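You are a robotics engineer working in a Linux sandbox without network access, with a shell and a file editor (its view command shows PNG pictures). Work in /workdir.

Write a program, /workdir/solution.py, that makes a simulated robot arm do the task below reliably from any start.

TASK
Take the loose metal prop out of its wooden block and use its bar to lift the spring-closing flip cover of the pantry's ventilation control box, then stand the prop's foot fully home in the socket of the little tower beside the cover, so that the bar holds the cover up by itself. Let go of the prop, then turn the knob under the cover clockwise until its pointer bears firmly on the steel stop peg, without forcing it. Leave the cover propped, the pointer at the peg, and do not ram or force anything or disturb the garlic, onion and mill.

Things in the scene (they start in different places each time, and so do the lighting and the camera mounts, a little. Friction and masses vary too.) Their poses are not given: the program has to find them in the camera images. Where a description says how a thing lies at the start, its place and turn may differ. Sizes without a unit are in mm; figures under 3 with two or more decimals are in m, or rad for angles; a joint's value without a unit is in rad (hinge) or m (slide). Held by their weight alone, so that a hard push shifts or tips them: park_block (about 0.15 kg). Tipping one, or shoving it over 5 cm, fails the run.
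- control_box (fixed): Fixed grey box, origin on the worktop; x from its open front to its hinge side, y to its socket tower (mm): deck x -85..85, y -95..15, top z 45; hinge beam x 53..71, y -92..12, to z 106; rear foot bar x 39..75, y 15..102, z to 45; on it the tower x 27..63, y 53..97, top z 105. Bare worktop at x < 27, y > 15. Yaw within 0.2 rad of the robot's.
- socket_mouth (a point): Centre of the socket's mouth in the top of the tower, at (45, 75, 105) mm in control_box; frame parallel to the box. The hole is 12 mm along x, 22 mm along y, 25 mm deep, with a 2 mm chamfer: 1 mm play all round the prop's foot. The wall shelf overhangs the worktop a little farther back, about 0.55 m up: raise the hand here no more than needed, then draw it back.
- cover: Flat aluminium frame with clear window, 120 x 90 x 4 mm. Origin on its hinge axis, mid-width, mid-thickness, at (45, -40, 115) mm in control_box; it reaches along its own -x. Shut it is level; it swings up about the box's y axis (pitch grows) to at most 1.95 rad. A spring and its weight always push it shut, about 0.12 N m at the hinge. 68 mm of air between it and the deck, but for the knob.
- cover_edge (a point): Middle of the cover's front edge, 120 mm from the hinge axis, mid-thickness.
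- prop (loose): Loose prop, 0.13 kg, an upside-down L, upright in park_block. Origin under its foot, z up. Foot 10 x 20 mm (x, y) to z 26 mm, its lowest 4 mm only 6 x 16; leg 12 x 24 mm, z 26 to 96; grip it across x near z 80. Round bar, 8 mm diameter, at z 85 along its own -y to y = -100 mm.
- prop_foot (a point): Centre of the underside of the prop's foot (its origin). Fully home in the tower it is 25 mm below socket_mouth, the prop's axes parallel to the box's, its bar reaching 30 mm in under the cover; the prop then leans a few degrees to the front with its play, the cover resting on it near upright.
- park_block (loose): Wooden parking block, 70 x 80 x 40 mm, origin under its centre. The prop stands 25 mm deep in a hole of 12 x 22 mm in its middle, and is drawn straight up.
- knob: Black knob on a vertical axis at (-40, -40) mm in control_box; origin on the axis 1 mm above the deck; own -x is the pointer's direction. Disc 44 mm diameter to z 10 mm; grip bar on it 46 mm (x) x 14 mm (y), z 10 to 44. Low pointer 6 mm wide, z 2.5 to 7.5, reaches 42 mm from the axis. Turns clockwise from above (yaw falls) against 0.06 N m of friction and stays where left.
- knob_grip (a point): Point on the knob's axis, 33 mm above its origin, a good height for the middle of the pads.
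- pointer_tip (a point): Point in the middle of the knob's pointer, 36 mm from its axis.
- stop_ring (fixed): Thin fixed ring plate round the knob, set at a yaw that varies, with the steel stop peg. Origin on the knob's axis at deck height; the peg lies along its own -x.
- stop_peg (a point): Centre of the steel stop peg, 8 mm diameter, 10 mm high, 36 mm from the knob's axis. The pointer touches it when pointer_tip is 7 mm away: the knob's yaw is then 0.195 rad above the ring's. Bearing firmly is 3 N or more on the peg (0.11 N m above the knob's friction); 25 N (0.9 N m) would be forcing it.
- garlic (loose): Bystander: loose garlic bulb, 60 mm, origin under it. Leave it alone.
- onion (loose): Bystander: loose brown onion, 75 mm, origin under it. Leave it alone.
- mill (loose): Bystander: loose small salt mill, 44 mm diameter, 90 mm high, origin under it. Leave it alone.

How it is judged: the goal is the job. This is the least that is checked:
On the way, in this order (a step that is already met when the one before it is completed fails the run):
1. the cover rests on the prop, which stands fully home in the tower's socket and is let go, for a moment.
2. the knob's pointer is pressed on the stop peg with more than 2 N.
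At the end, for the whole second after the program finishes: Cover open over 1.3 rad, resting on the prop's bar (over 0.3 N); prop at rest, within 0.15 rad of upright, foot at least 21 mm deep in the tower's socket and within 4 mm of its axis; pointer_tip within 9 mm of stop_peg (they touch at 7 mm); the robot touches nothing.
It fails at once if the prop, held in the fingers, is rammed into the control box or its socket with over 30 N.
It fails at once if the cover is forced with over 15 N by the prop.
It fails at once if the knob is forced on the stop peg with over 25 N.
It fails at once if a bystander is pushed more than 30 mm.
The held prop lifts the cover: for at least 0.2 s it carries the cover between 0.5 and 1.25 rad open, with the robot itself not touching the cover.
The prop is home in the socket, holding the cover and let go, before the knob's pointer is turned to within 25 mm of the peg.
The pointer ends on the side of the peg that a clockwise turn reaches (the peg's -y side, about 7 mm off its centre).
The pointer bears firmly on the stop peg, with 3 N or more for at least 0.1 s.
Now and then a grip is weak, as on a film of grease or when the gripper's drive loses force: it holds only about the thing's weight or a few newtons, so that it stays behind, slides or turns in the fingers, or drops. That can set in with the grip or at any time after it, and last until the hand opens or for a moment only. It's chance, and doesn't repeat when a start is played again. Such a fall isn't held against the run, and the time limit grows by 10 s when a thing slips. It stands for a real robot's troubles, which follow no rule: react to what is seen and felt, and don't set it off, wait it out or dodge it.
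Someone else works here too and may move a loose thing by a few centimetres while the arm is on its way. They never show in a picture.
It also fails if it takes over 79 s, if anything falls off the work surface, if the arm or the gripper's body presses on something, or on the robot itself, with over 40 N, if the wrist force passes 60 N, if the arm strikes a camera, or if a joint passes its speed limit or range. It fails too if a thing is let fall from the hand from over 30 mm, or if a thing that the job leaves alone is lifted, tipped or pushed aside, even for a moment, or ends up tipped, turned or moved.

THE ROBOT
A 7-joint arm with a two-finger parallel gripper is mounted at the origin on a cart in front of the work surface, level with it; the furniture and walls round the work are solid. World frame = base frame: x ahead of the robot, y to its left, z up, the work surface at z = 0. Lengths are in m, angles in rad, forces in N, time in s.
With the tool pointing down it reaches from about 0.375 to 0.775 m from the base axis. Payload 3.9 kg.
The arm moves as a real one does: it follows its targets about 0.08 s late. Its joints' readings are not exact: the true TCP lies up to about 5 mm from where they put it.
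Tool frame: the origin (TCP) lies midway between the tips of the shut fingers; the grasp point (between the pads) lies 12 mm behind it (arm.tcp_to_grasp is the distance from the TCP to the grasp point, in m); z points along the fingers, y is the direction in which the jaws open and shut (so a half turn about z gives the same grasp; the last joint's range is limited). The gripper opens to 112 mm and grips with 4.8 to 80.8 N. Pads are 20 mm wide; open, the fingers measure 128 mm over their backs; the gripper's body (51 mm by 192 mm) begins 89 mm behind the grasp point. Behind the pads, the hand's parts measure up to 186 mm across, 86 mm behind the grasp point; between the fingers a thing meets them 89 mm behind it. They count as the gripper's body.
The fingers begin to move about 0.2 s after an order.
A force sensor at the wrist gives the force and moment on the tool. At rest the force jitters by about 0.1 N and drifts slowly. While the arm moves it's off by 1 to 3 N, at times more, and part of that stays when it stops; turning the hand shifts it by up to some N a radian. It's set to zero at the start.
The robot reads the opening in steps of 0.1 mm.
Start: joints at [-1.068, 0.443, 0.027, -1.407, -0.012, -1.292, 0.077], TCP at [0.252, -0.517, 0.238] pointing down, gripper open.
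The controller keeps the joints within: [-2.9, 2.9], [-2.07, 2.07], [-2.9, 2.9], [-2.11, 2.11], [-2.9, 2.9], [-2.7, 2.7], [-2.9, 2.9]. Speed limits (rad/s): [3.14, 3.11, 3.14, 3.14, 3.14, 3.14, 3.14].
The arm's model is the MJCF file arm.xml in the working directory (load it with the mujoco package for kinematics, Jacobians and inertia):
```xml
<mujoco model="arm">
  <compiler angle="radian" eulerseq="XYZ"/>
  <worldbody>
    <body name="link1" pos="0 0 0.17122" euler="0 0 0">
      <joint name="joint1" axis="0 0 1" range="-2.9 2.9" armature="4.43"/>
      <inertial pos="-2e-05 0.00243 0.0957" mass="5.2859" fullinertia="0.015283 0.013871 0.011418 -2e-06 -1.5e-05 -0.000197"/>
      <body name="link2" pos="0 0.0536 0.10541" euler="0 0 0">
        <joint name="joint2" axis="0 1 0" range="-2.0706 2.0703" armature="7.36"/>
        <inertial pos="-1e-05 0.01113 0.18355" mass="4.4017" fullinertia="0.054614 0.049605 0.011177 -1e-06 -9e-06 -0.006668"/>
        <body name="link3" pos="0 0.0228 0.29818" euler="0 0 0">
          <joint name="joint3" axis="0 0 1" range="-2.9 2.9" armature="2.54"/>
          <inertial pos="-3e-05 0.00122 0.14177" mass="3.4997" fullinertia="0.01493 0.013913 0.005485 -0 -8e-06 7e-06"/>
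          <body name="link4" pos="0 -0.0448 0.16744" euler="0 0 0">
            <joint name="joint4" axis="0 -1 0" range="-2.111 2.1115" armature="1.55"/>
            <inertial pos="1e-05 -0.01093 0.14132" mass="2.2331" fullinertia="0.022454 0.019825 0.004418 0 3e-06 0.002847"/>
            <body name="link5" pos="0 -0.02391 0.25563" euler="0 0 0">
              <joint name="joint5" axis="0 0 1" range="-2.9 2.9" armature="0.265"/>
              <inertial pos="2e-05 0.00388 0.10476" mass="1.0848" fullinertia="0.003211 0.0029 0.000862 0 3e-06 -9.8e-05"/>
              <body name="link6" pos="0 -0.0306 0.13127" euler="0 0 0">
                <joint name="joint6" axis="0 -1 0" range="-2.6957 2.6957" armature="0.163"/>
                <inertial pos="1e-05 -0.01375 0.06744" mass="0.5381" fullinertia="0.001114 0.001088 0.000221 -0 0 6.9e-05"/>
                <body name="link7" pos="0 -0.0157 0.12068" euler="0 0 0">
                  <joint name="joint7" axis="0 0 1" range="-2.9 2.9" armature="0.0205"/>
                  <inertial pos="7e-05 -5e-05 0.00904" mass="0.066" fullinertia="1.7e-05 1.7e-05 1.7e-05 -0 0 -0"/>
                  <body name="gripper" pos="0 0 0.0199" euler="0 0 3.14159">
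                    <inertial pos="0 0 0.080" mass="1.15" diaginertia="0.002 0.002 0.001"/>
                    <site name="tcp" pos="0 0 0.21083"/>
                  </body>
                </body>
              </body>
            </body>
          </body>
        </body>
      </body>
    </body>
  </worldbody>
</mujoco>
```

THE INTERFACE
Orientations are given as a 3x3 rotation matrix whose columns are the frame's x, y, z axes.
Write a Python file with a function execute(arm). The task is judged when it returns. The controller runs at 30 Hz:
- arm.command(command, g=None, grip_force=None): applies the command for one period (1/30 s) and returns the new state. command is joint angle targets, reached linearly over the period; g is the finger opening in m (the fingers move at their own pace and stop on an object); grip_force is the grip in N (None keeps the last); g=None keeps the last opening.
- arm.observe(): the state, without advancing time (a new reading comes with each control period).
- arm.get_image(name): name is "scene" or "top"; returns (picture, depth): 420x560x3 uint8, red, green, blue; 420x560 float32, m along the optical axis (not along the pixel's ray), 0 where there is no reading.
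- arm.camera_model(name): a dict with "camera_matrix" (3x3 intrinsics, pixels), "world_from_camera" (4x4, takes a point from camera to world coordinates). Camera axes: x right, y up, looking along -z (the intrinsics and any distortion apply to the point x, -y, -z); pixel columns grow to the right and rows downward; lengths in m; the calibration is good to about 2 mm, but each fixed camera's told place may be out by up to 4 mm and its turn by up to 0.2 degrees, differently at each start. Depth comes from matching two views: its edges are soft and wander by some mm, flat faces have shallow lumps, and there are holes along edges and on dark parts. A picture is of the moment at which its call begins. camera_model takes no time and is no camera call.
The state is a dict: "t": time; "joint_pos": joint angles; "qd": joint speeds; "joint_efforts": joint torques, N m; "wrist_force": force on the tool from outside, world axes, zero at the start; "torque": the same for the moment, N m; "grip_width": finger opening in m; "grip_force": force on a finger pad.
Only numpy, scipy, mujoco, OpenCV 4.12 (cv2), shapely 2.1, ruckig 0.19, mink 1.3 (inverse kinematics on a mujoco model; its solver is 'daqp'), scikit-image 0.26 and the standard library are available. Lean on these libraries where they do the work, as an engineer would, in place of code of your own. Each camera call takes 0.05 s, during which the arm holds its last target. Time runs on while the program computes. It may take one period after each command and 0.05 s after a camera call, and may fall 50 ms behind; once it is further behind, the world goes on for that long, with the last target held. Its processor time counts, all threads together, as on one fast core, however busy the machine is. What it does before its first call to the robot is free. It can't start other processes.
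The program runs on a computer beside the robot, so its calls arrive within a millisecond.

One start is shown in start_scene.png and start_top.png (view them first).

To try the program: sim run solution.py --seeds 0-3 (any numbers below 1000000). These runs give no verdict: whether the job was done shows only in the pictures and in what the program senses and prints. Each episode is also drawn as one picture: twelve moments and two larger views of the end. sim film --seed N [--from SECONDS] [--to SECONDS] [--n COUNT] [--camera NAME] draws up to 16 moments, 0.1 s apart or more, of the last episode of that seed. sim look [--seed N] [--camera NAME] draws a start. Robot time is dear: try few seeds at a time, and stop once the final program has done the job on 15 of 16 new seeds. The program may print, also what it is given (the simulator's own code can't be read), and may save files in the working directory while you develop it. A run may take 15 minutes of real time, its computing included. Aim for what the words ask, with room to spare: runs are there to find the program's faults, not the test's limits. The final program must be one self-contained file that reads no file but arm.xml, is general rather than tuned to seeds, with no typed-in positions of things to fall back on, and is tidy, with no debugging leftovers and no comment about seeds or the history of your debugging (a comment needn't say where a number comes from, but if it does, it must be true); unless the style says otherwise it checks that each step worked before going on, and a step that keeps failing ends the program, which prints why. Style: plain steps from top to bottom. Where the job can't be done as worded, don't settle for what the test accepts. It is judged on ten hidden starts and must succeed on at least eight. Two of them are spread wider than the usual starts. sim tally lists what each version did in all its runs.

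View /workdir/start_scene.png

View /workdir/start_top.png

```bash
cd /workdir; ls -la; cat arm.xml | head -5; sim --help; nproc; python -V
```

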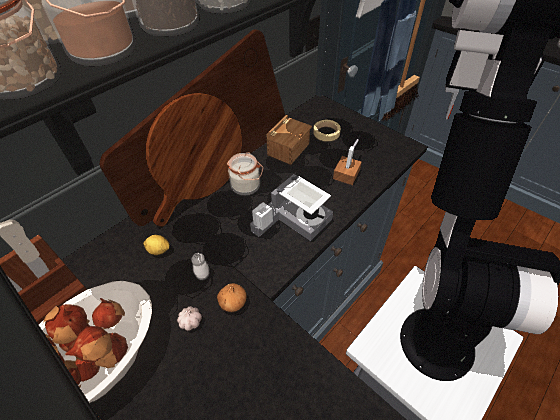

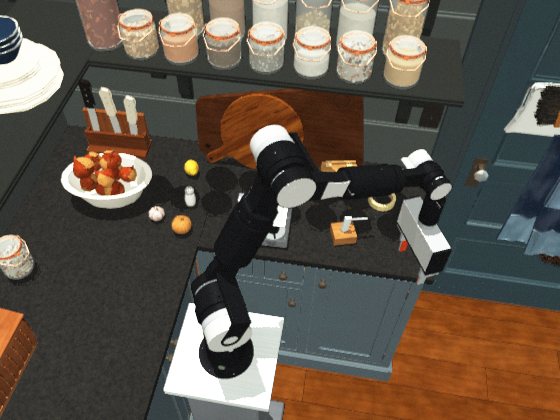

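```text
total 848
drwxr-xr-x  3 agent agent   4096 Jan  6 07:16 .
drwxr-xr-x 23 root  root    4096 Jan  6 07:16 ..
-rw-r--r--  1 agent agent   2406 Jan  1  1970 arm.xml
drwxr-xr-x  2 agent agent   4096 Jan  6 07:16 pics
-rw-r--r--  1 agent agent 447147 Jan  1  1970 start_scene.png
-rw-r--r--  1 agent agent 398263 Jan  1  1970 start_top.png
<mujoco model="arm">
  <compiler angle="radian" eulerseq="XYZ"/>
  <worldbody>
    <body name="link1" pos="0 0 0.17122" euler="0 0 0">
      <joint name="joint1" axis="0 0 1" range="-2.9 2.9" armature="4.43"/>
usage: sim [-h] {run,look,film,tally} ...

positional arguments:
  {run,look,film,tally}

options:
  -h, --help            show this help message and exit
4
Python 3.13.15
```

```bash
cd /workdir; sim run --help; sim look --help; sim film --help; mkdir -p dev; cat > dev/cap.py <<'E'
import numpy as np, pickle, time, os
def execute(arm):
    d={}
    for n in ("scene","top"):
        d[n]=[arm.get_image(n) for _ in range(3)]; d[n+"_m"]=arm.camera_model(n)
    d['s']=arm.observe()
    print(d['s'], d['scene_m'], d['top_m'], arm.tcp_to_grasp, [a for a in dir(arm) if a[0]!='_'])
    k=0
    while os.path.exists(f'dev/cap{k}.pkl'):k+=1
    pickle.dump(d,open(f'dev/cap{k}.pkl','wb'))
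E
sim run dev/cap.py --seeds 0
```

```text
usage: sim run [-h] [--seeds SEEDS] [--film] program

positional arguments:
  program

options:
  -h, --help     show this help message and exit
  --seeds SEEDS
  --film
usage: sim look [-h] [--seed SEED] [--camera CAMERA]

options:
  -h, --help       show this help message and exit
  --seed SEED
  --camera CAMERA
usage: sim film [-h] [--seed SEED] [--from START] [--to STOP] [--n N]
                [--camera CAMERA]

options:
  -h, --help       show this help message and exit
  --seed SEED
  --from START
  --to STOP
  --n N
  --camera CAMERA
seed 0: ran (1.6 s)
  peaks (forces smoothed over 0.04 s; joint_speed as a share of its limit): {'wrist_N': 0.15, 'joint_speed': 0.0}
  printed:
    {'t': 0.3, 'joint_pos': array([-1.06809983,  0.44352559,  0.02748295, -1.40801858, -0.01210323,
           -1.29160253,  0.07699753]), 'qd': array([ 0.000255  , -0.00077393, -0.00053497,  0.00028335,  0.00011904,
           -0.00026571,  0.00017759]), 'joint_efforts': array([-1.70768155e-02, -3.27770534e+01, -1.48783696e+00,  1.93233798e+01,
           -7.19745947e-01,  4.44235105e-03, -8.43366783e-03]), 'wrist_force': array([-0.06662862,  0.02370333, -0.05861018]), 'torque': array([ 0.00659296, -0.00733814,  0.00356977]), 'grip_force': 0.0, 'grip_width': 0.11211199999999999} {'camera_matrix': array([[366.05493212,   0.        , 285.43314767],
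           [  0.        , 366.05493212, 205.62447772],
           [  0.        ,   0.        ,   1.        ]]), 'world_from_camera': array([[-0.75895724,  0.48345267, -0.43618507,  0.0260332 ],
           [-0.65090024, -0.58149033,  0.4880552 ,  0.47507846],
           [-0.01768581,  0.654326  ,  0.75600575,  0.8910999 ],
           [ 0.        ,  0.        ,  0.        ,  1.        ]])} {'camera_matrix': array([[550.48919378,   0.        , 264.37432251],
           [  0.        , 550.48919378, 204.13094246],
           [  0.        ,   0.        ,   1.        ]]), 'world_from_camera': array([[ 0.17826609,  0.76924802, -0.61357859, -0.68368845],
           [-0.98397466,  0.14182183, -0.10807605, -0.2260746 ],
           [ 0.00388155,  0.62301208,  0.78220259,  1.62856459],
           [ 0.        ,  0.        ,  0.        ,  1.        ]])} 0.0115 ['MotionError', 'camera_model', 'command', 'get_image', 'observe', 'tcp_to_grasp']
1 run
```

```bash
cd /workdir; ls dev pics; cat > dev/v.py <<'E'
import pickle,numpy as np,cv2,sys
def cloud(depth,m):
    K=m['camera_matrix'];T=m['world_from_camera']
    v,u=np.mgrid[:depth.shape[0],:depth.shape[1]]
    p=np.stack([(u-K[0,2])/K[0,0]*depth,-(v-K[1,2])/K[1,1]*depth,-depth],-1)
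    return p@T[:3,:3].T+T[:3,3]
if __name__=="__main__":
    d=pickle.load(open(sys.argv[1],'rb'))
    im,de=d['scene'][0]
    print(np.abs(d['scene'][0][1]-d['scene'][1][1])[150:250,250:370].mean(), np.median(np.abs(d['scene'][0][1]-d['scene'][1][1])))
    P=cloud(de,d['scene_m'])
    z=cv2.applyColorMap(np.clip((P[...,2]+.01)/.15*255,0,255).astype('u1'),cv2.COLORMAP_TURBO); z[de==0]=0
    c=lambda a:cv2.resize(a[120:260,230:390],None,fx=6,fy=6,interpolation=cv2.INTER_NEAREST)
    cv2.imwrite('dev/a.png',np.hstack([c(im[...,::-1]),c(z)]))
E
python dev/v.py dev/cap0.pkl; python -c "import matplotlib"; sim look --seed 1; sim look --seed 2;  sim look --seed 3
```

View /workdir/dev/a.png

```text
dev:
cap.py
cap0.pkl

pics:
0.07530475 0.002416432
picture: /workdir/pics/look_1.png
picture: /workdir/pics/look_2.png
picture: /workdir/pics/look_3.png
Traceback (most recent call last):
  File "<string>", line 1, in <module>
    import matplotlib
ModuleNotFoundError: No module named 'matplotlib'
```

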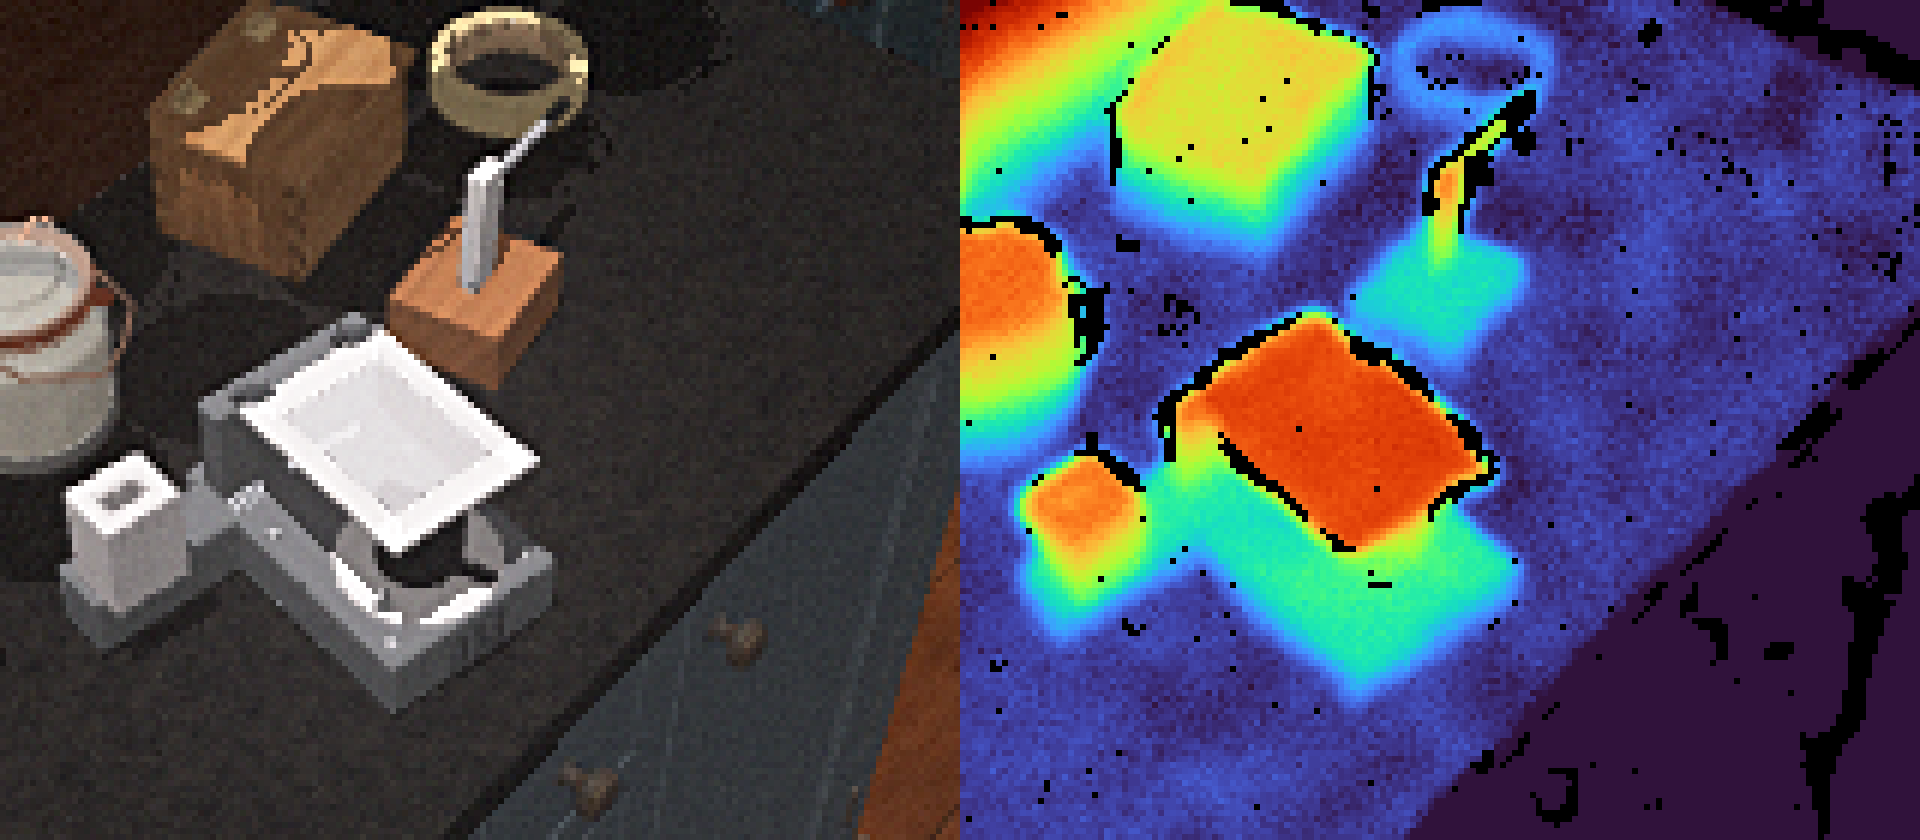

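View /workdir/pics/look_1.png

View /workdir/pics/look_2.png

View /workdir/pics/look_3.png

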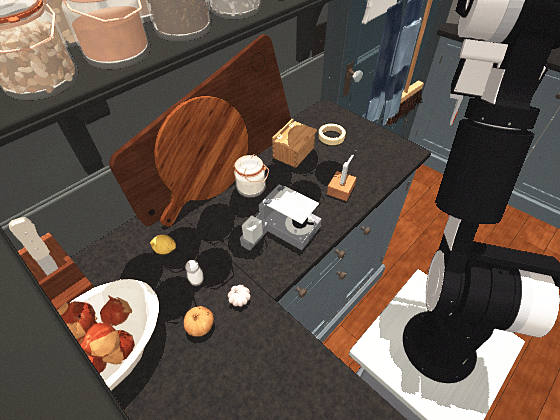

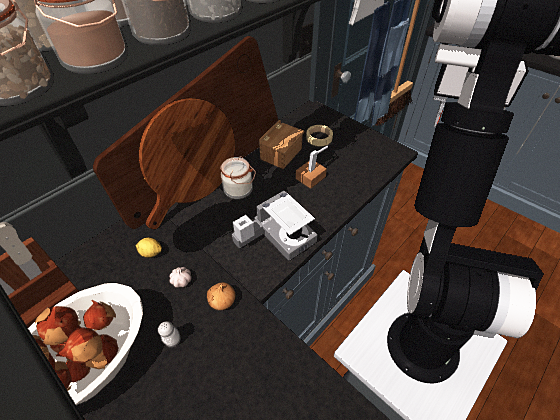

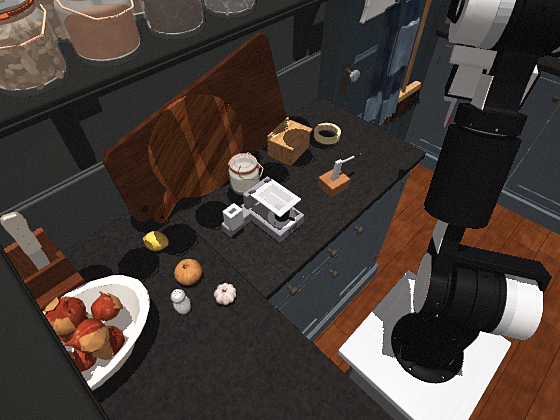

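```bash
cd /workdir; sim run dev/cap.py --seeds 1-7 | grep -v '^  ' ; cat > dev/ortho.py <<'E'
import pickle,numpy as np,cv2,sys
from v import cloud
out=[]
for k in range(8):
    d=pickle.load(open(f'dev/cap{k}.pkl','rb'))
    I=np.zeros((480,480,3),'u1')
    for n in ('top','scene'):
        im,de=d[n][0]; P=cloud(de,d[n+'_m']);ok=(de>0)&(P[...,2]<.3)&(P[...,2]>-.03)
        p=P[ok];o=np.argsort(p[:,2]);p=p[o]
        c=cv2.applyColorMap(np.clip((p[:,2]+.01)/.15*255,0,255).astype('u1'),cv2.COLORMAP_TURBO)[:,0]
        for q,cc in zip(p,c):
            if n=='top' and q[2]<0.02 or n=='scene' or q[2]>=0.02: cv2.circle(I,(int((0.3-q[1])*600),int((1.0-q[0])*600)),1,tuple(map(int,cc)),-1)
        if n=='top':
            s=P[(de>0)&(P[...,2]>.45)&(P[...,2]<.62)&(P[...,0]>.55)&(abs(P[...,1]-.25)<.1)]
            print(np.percentile(s[:,0],[0.5,2]), np.percentile(s[s[:,0]<np.percentile(s[:,0],8),2],[5,50,95]))
    for g in range(0,480,60):
        cv2.line(I,(g,0),(g,480),(90,90,90));cv2.line(I,(0,g),(480,g),(90,90,90))
    out.append(I)
cv2.imwrite('dev/a.png',np.vstack([np.hstack(out[:4]),np.hstack(out[4:])]))
out=[]
for k in range(8):
    d=pickle.load(open(f'dev/cap{k}.pkl','rb'))
    out.append(cv2.resize(d['scene'][0][0][130:270,220:380,::-1],None,fx=3,fy=3,interpolation=cv2.INTER_CUBIC))
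cv2.imwrite('dev/b.png',np.vstack([np.hstack(out[:4]),np.hstack(out[4:])]))
E
python dev/ortho.py
```

View /workdir/dev/a.png

View /workdir/dev/b.png

```text
seed 1: ran (1.6 s)
seed 2: ran (1.6 s)
seed 3: ran (1.6 s)
seed 4: ran (1.6 s)
seed 5: ran (1.6 s)
seed 6: ran (1.6 s)
seed 7: ran (1.6 s)
7 run
[0.59988383 0.60194852] [0.58450277 0.59305601 0.60355931]
[0.59771293 0.59998274] [0.57655424 0.58546393 0.59269144]
[0.59425306 0.59682661] [0.59110198 0.59756546 0.60446957]
[0.59572459 0.59815822] [0.57838671 0.58693592 0.5920809 ]
[0.59236192 0.59515679] [0.5738189  0.58299762 0.59121265]
[0.59695128 0.60035394] [0.57344275 0.58221019 0.58939008]
[0.59766466 0.59934056] [0.58081426 0.58914097 0.59677389]
[0.60040651 0.60289973] [0.582821   0.5925318  0.59944942]
```

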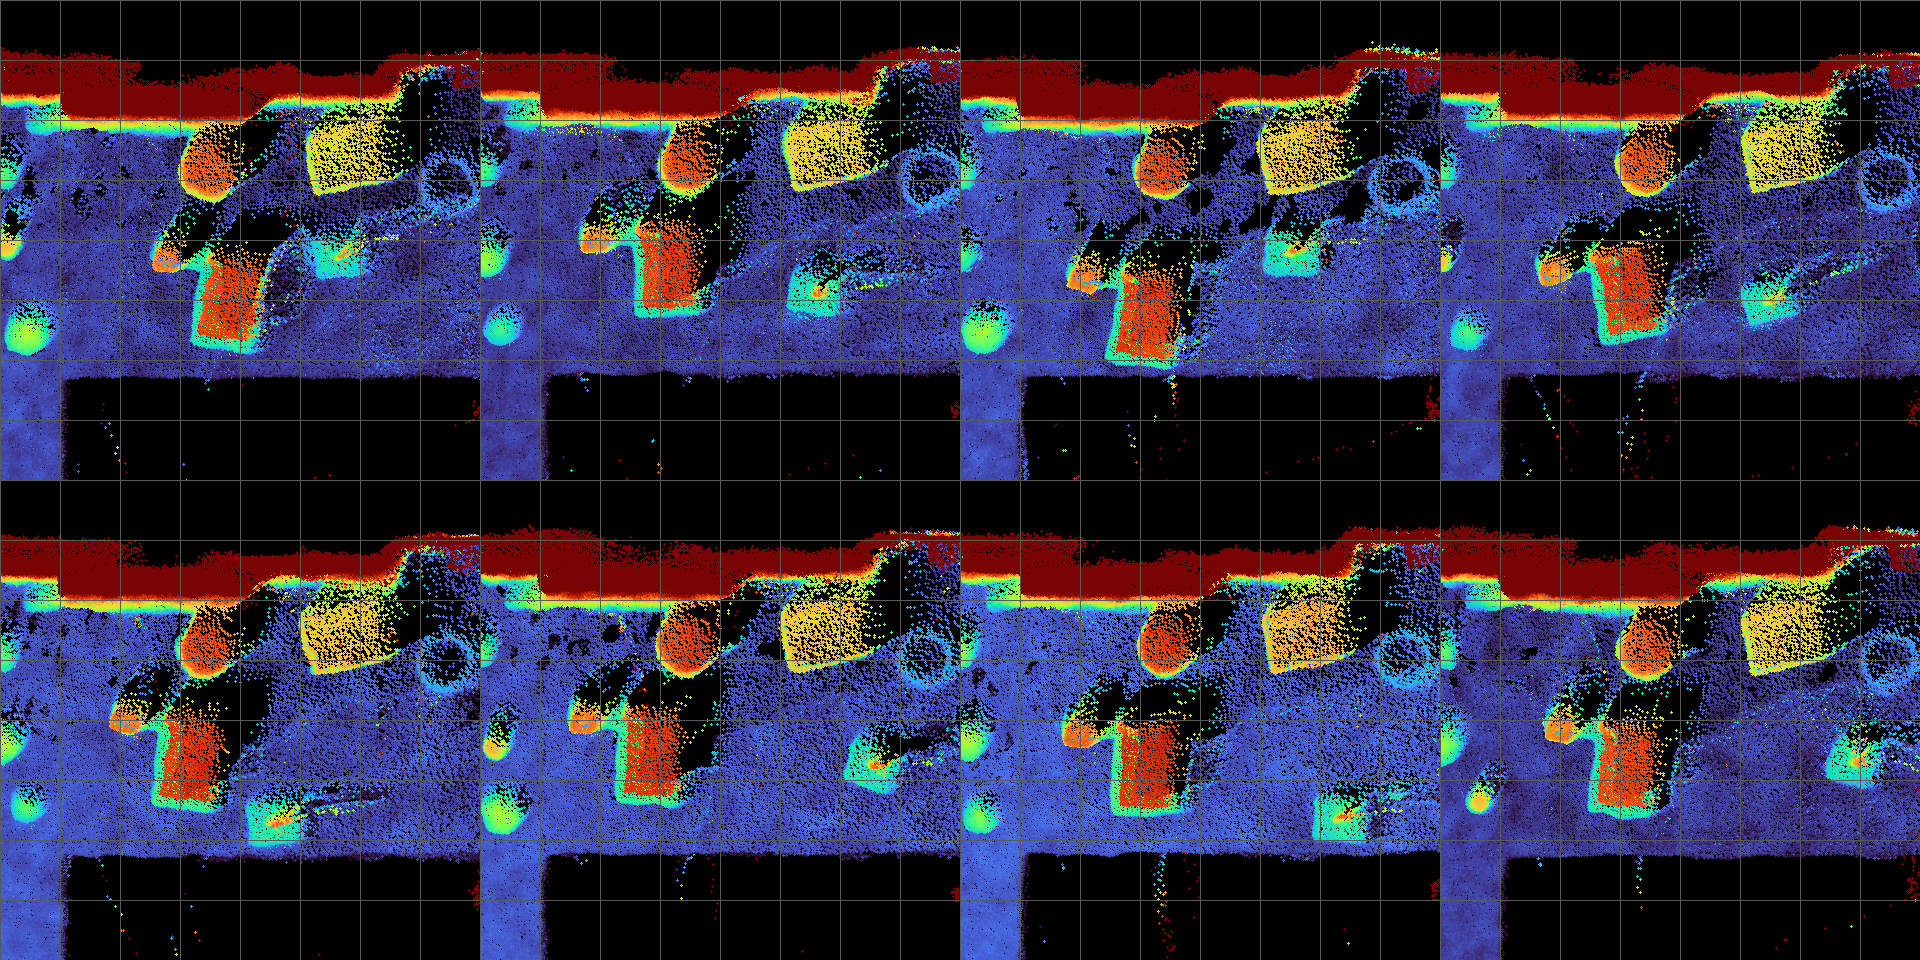

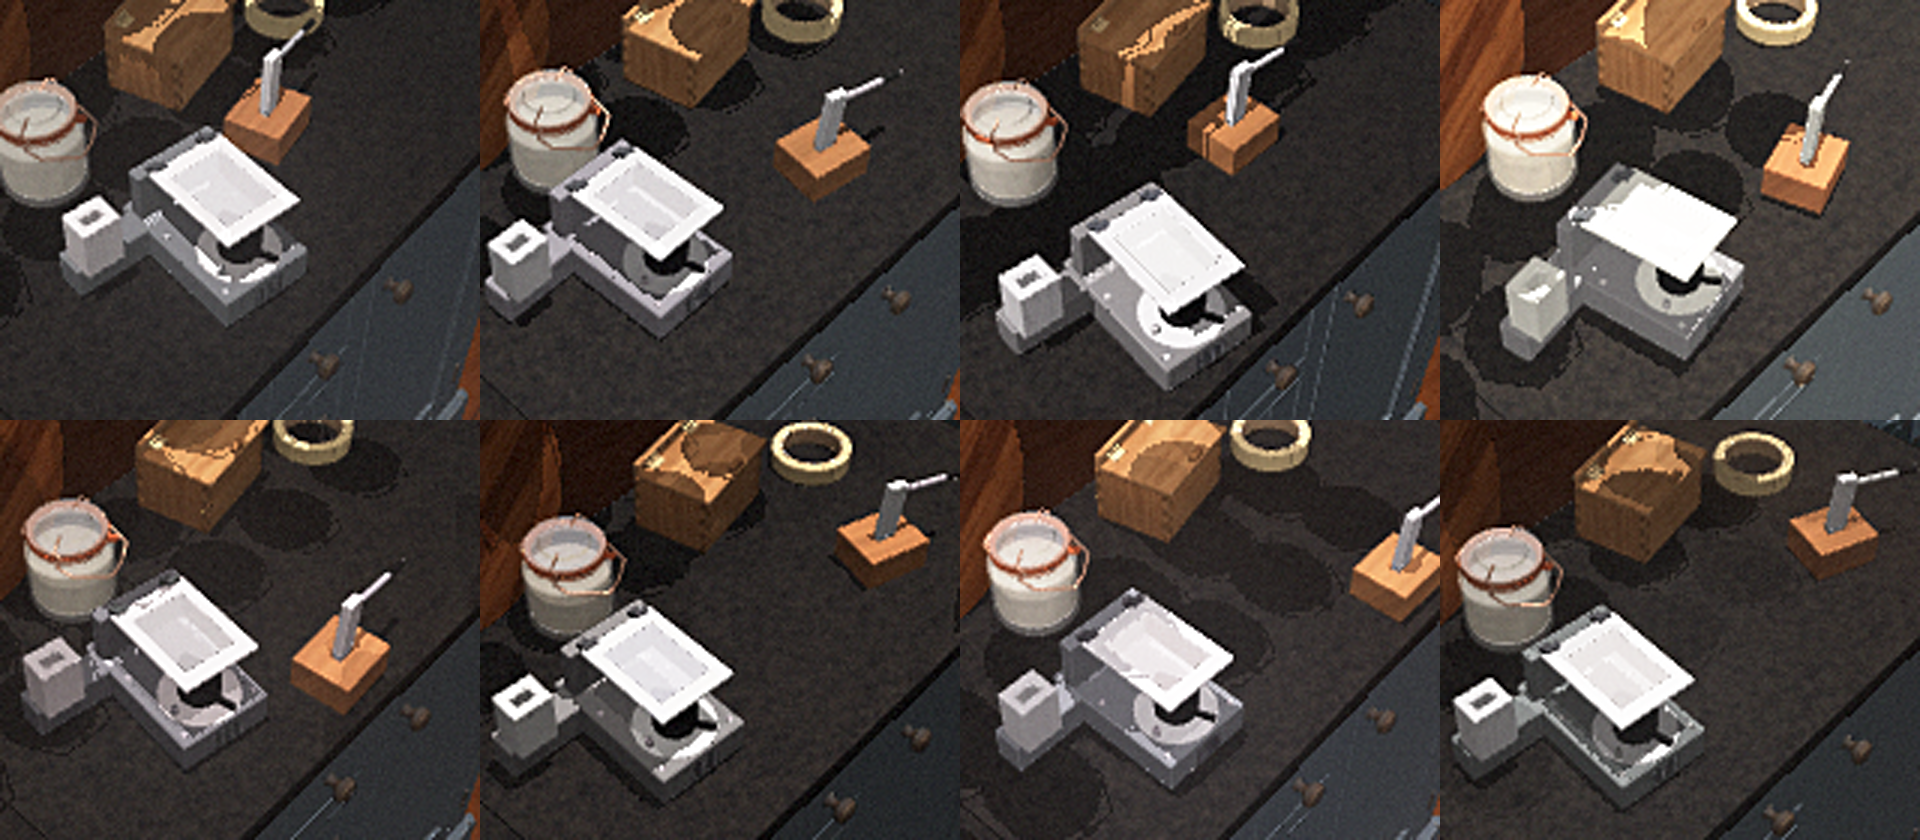

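```bash
cd /workdir; cat > dev/side.py <<'E'
import pickle,numpy as np,cv2,sys
from v import cloud
I=np.zeros((900,900,3),'u1')
for k in range(4):
    d=pickle.load(open(f'dev/cap{k}.pkl','rb'))
    for n,c in (('top',(0,255,0)),('scene',(0,0,255))):
        im,de=d[n][0]; P=cloud(de,d[n+'_m']);ok=(de>0)&(P[...,1]<.2)&(P[...,1]>-.05)&(P[...,0]>.3)&(P[...,0]<1.1)&(P[...,2]>-.05)&(P[...,2]<.8)
        p=P[ok]; I[((0.82-p[:,2])*1000).astype(int),((p[:,0]-.3)*1000).astype(int)]=c
        w=P[(de>0)&(abs(P[...,2])<.02)&(P[...,0]>.4)&(P[...,0]<.7)&(abs(P[...,1]+.05)<.45)]
        A=np.c_[w[:,0]-.5,w[:,1],np.ones(len(w))];s=np.linalg.lstsq(A,w[:,2])[0]
        for _ in range(3):
            g=abs(A@s-w[:,2])<.006; s=np.linalg.lstsq(A[g],w[g,2])[0]
        print(k,n,s.round(4),(A@s-w[:,2])[g].std())
for g in range(0,900,100):
    cv2.line(I,(g,0),(g,900),(90,90,90));cv2.line(I,(0,g+20),(900,g+20),(90,90,90))
d=pickle.load(open(f'dev/cap0.pkl','rb'))
cv2.imwrite('dev/a.png',np.hstack([I,cv2.resize(d['top'][0][0][90:315,225:450,::-1],None,fx=4,fy=4,interpolation=cv2.INTER_CUBIC)]))
E
python dev/side.py
```

View /workdir/dev/a.png

```text
0 top [-0.0036  0.0024  0.0027] 0.0033125384091540265
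0 scene [-0.0022  0.0024 -0.0013] 0.002381435452569999
1 top [ 0.0026 -0.0046 -0.0027] 0.0032833840513668425
1 scene [ 0.0021 -0.0023 -0.001 ] 0.0023526074673515954
2 top [0.003  0.0039 0.0067] 0.003278934038259429
2 scene [0.0042 0.0017 0.0006] 0.0023435574742788645
3 top [-0.0079  0.0005 -0.0021] 0.003272511648103016
3 scene [ 0.003   0.0033 -0.0008] 0.0023442019660878397
```

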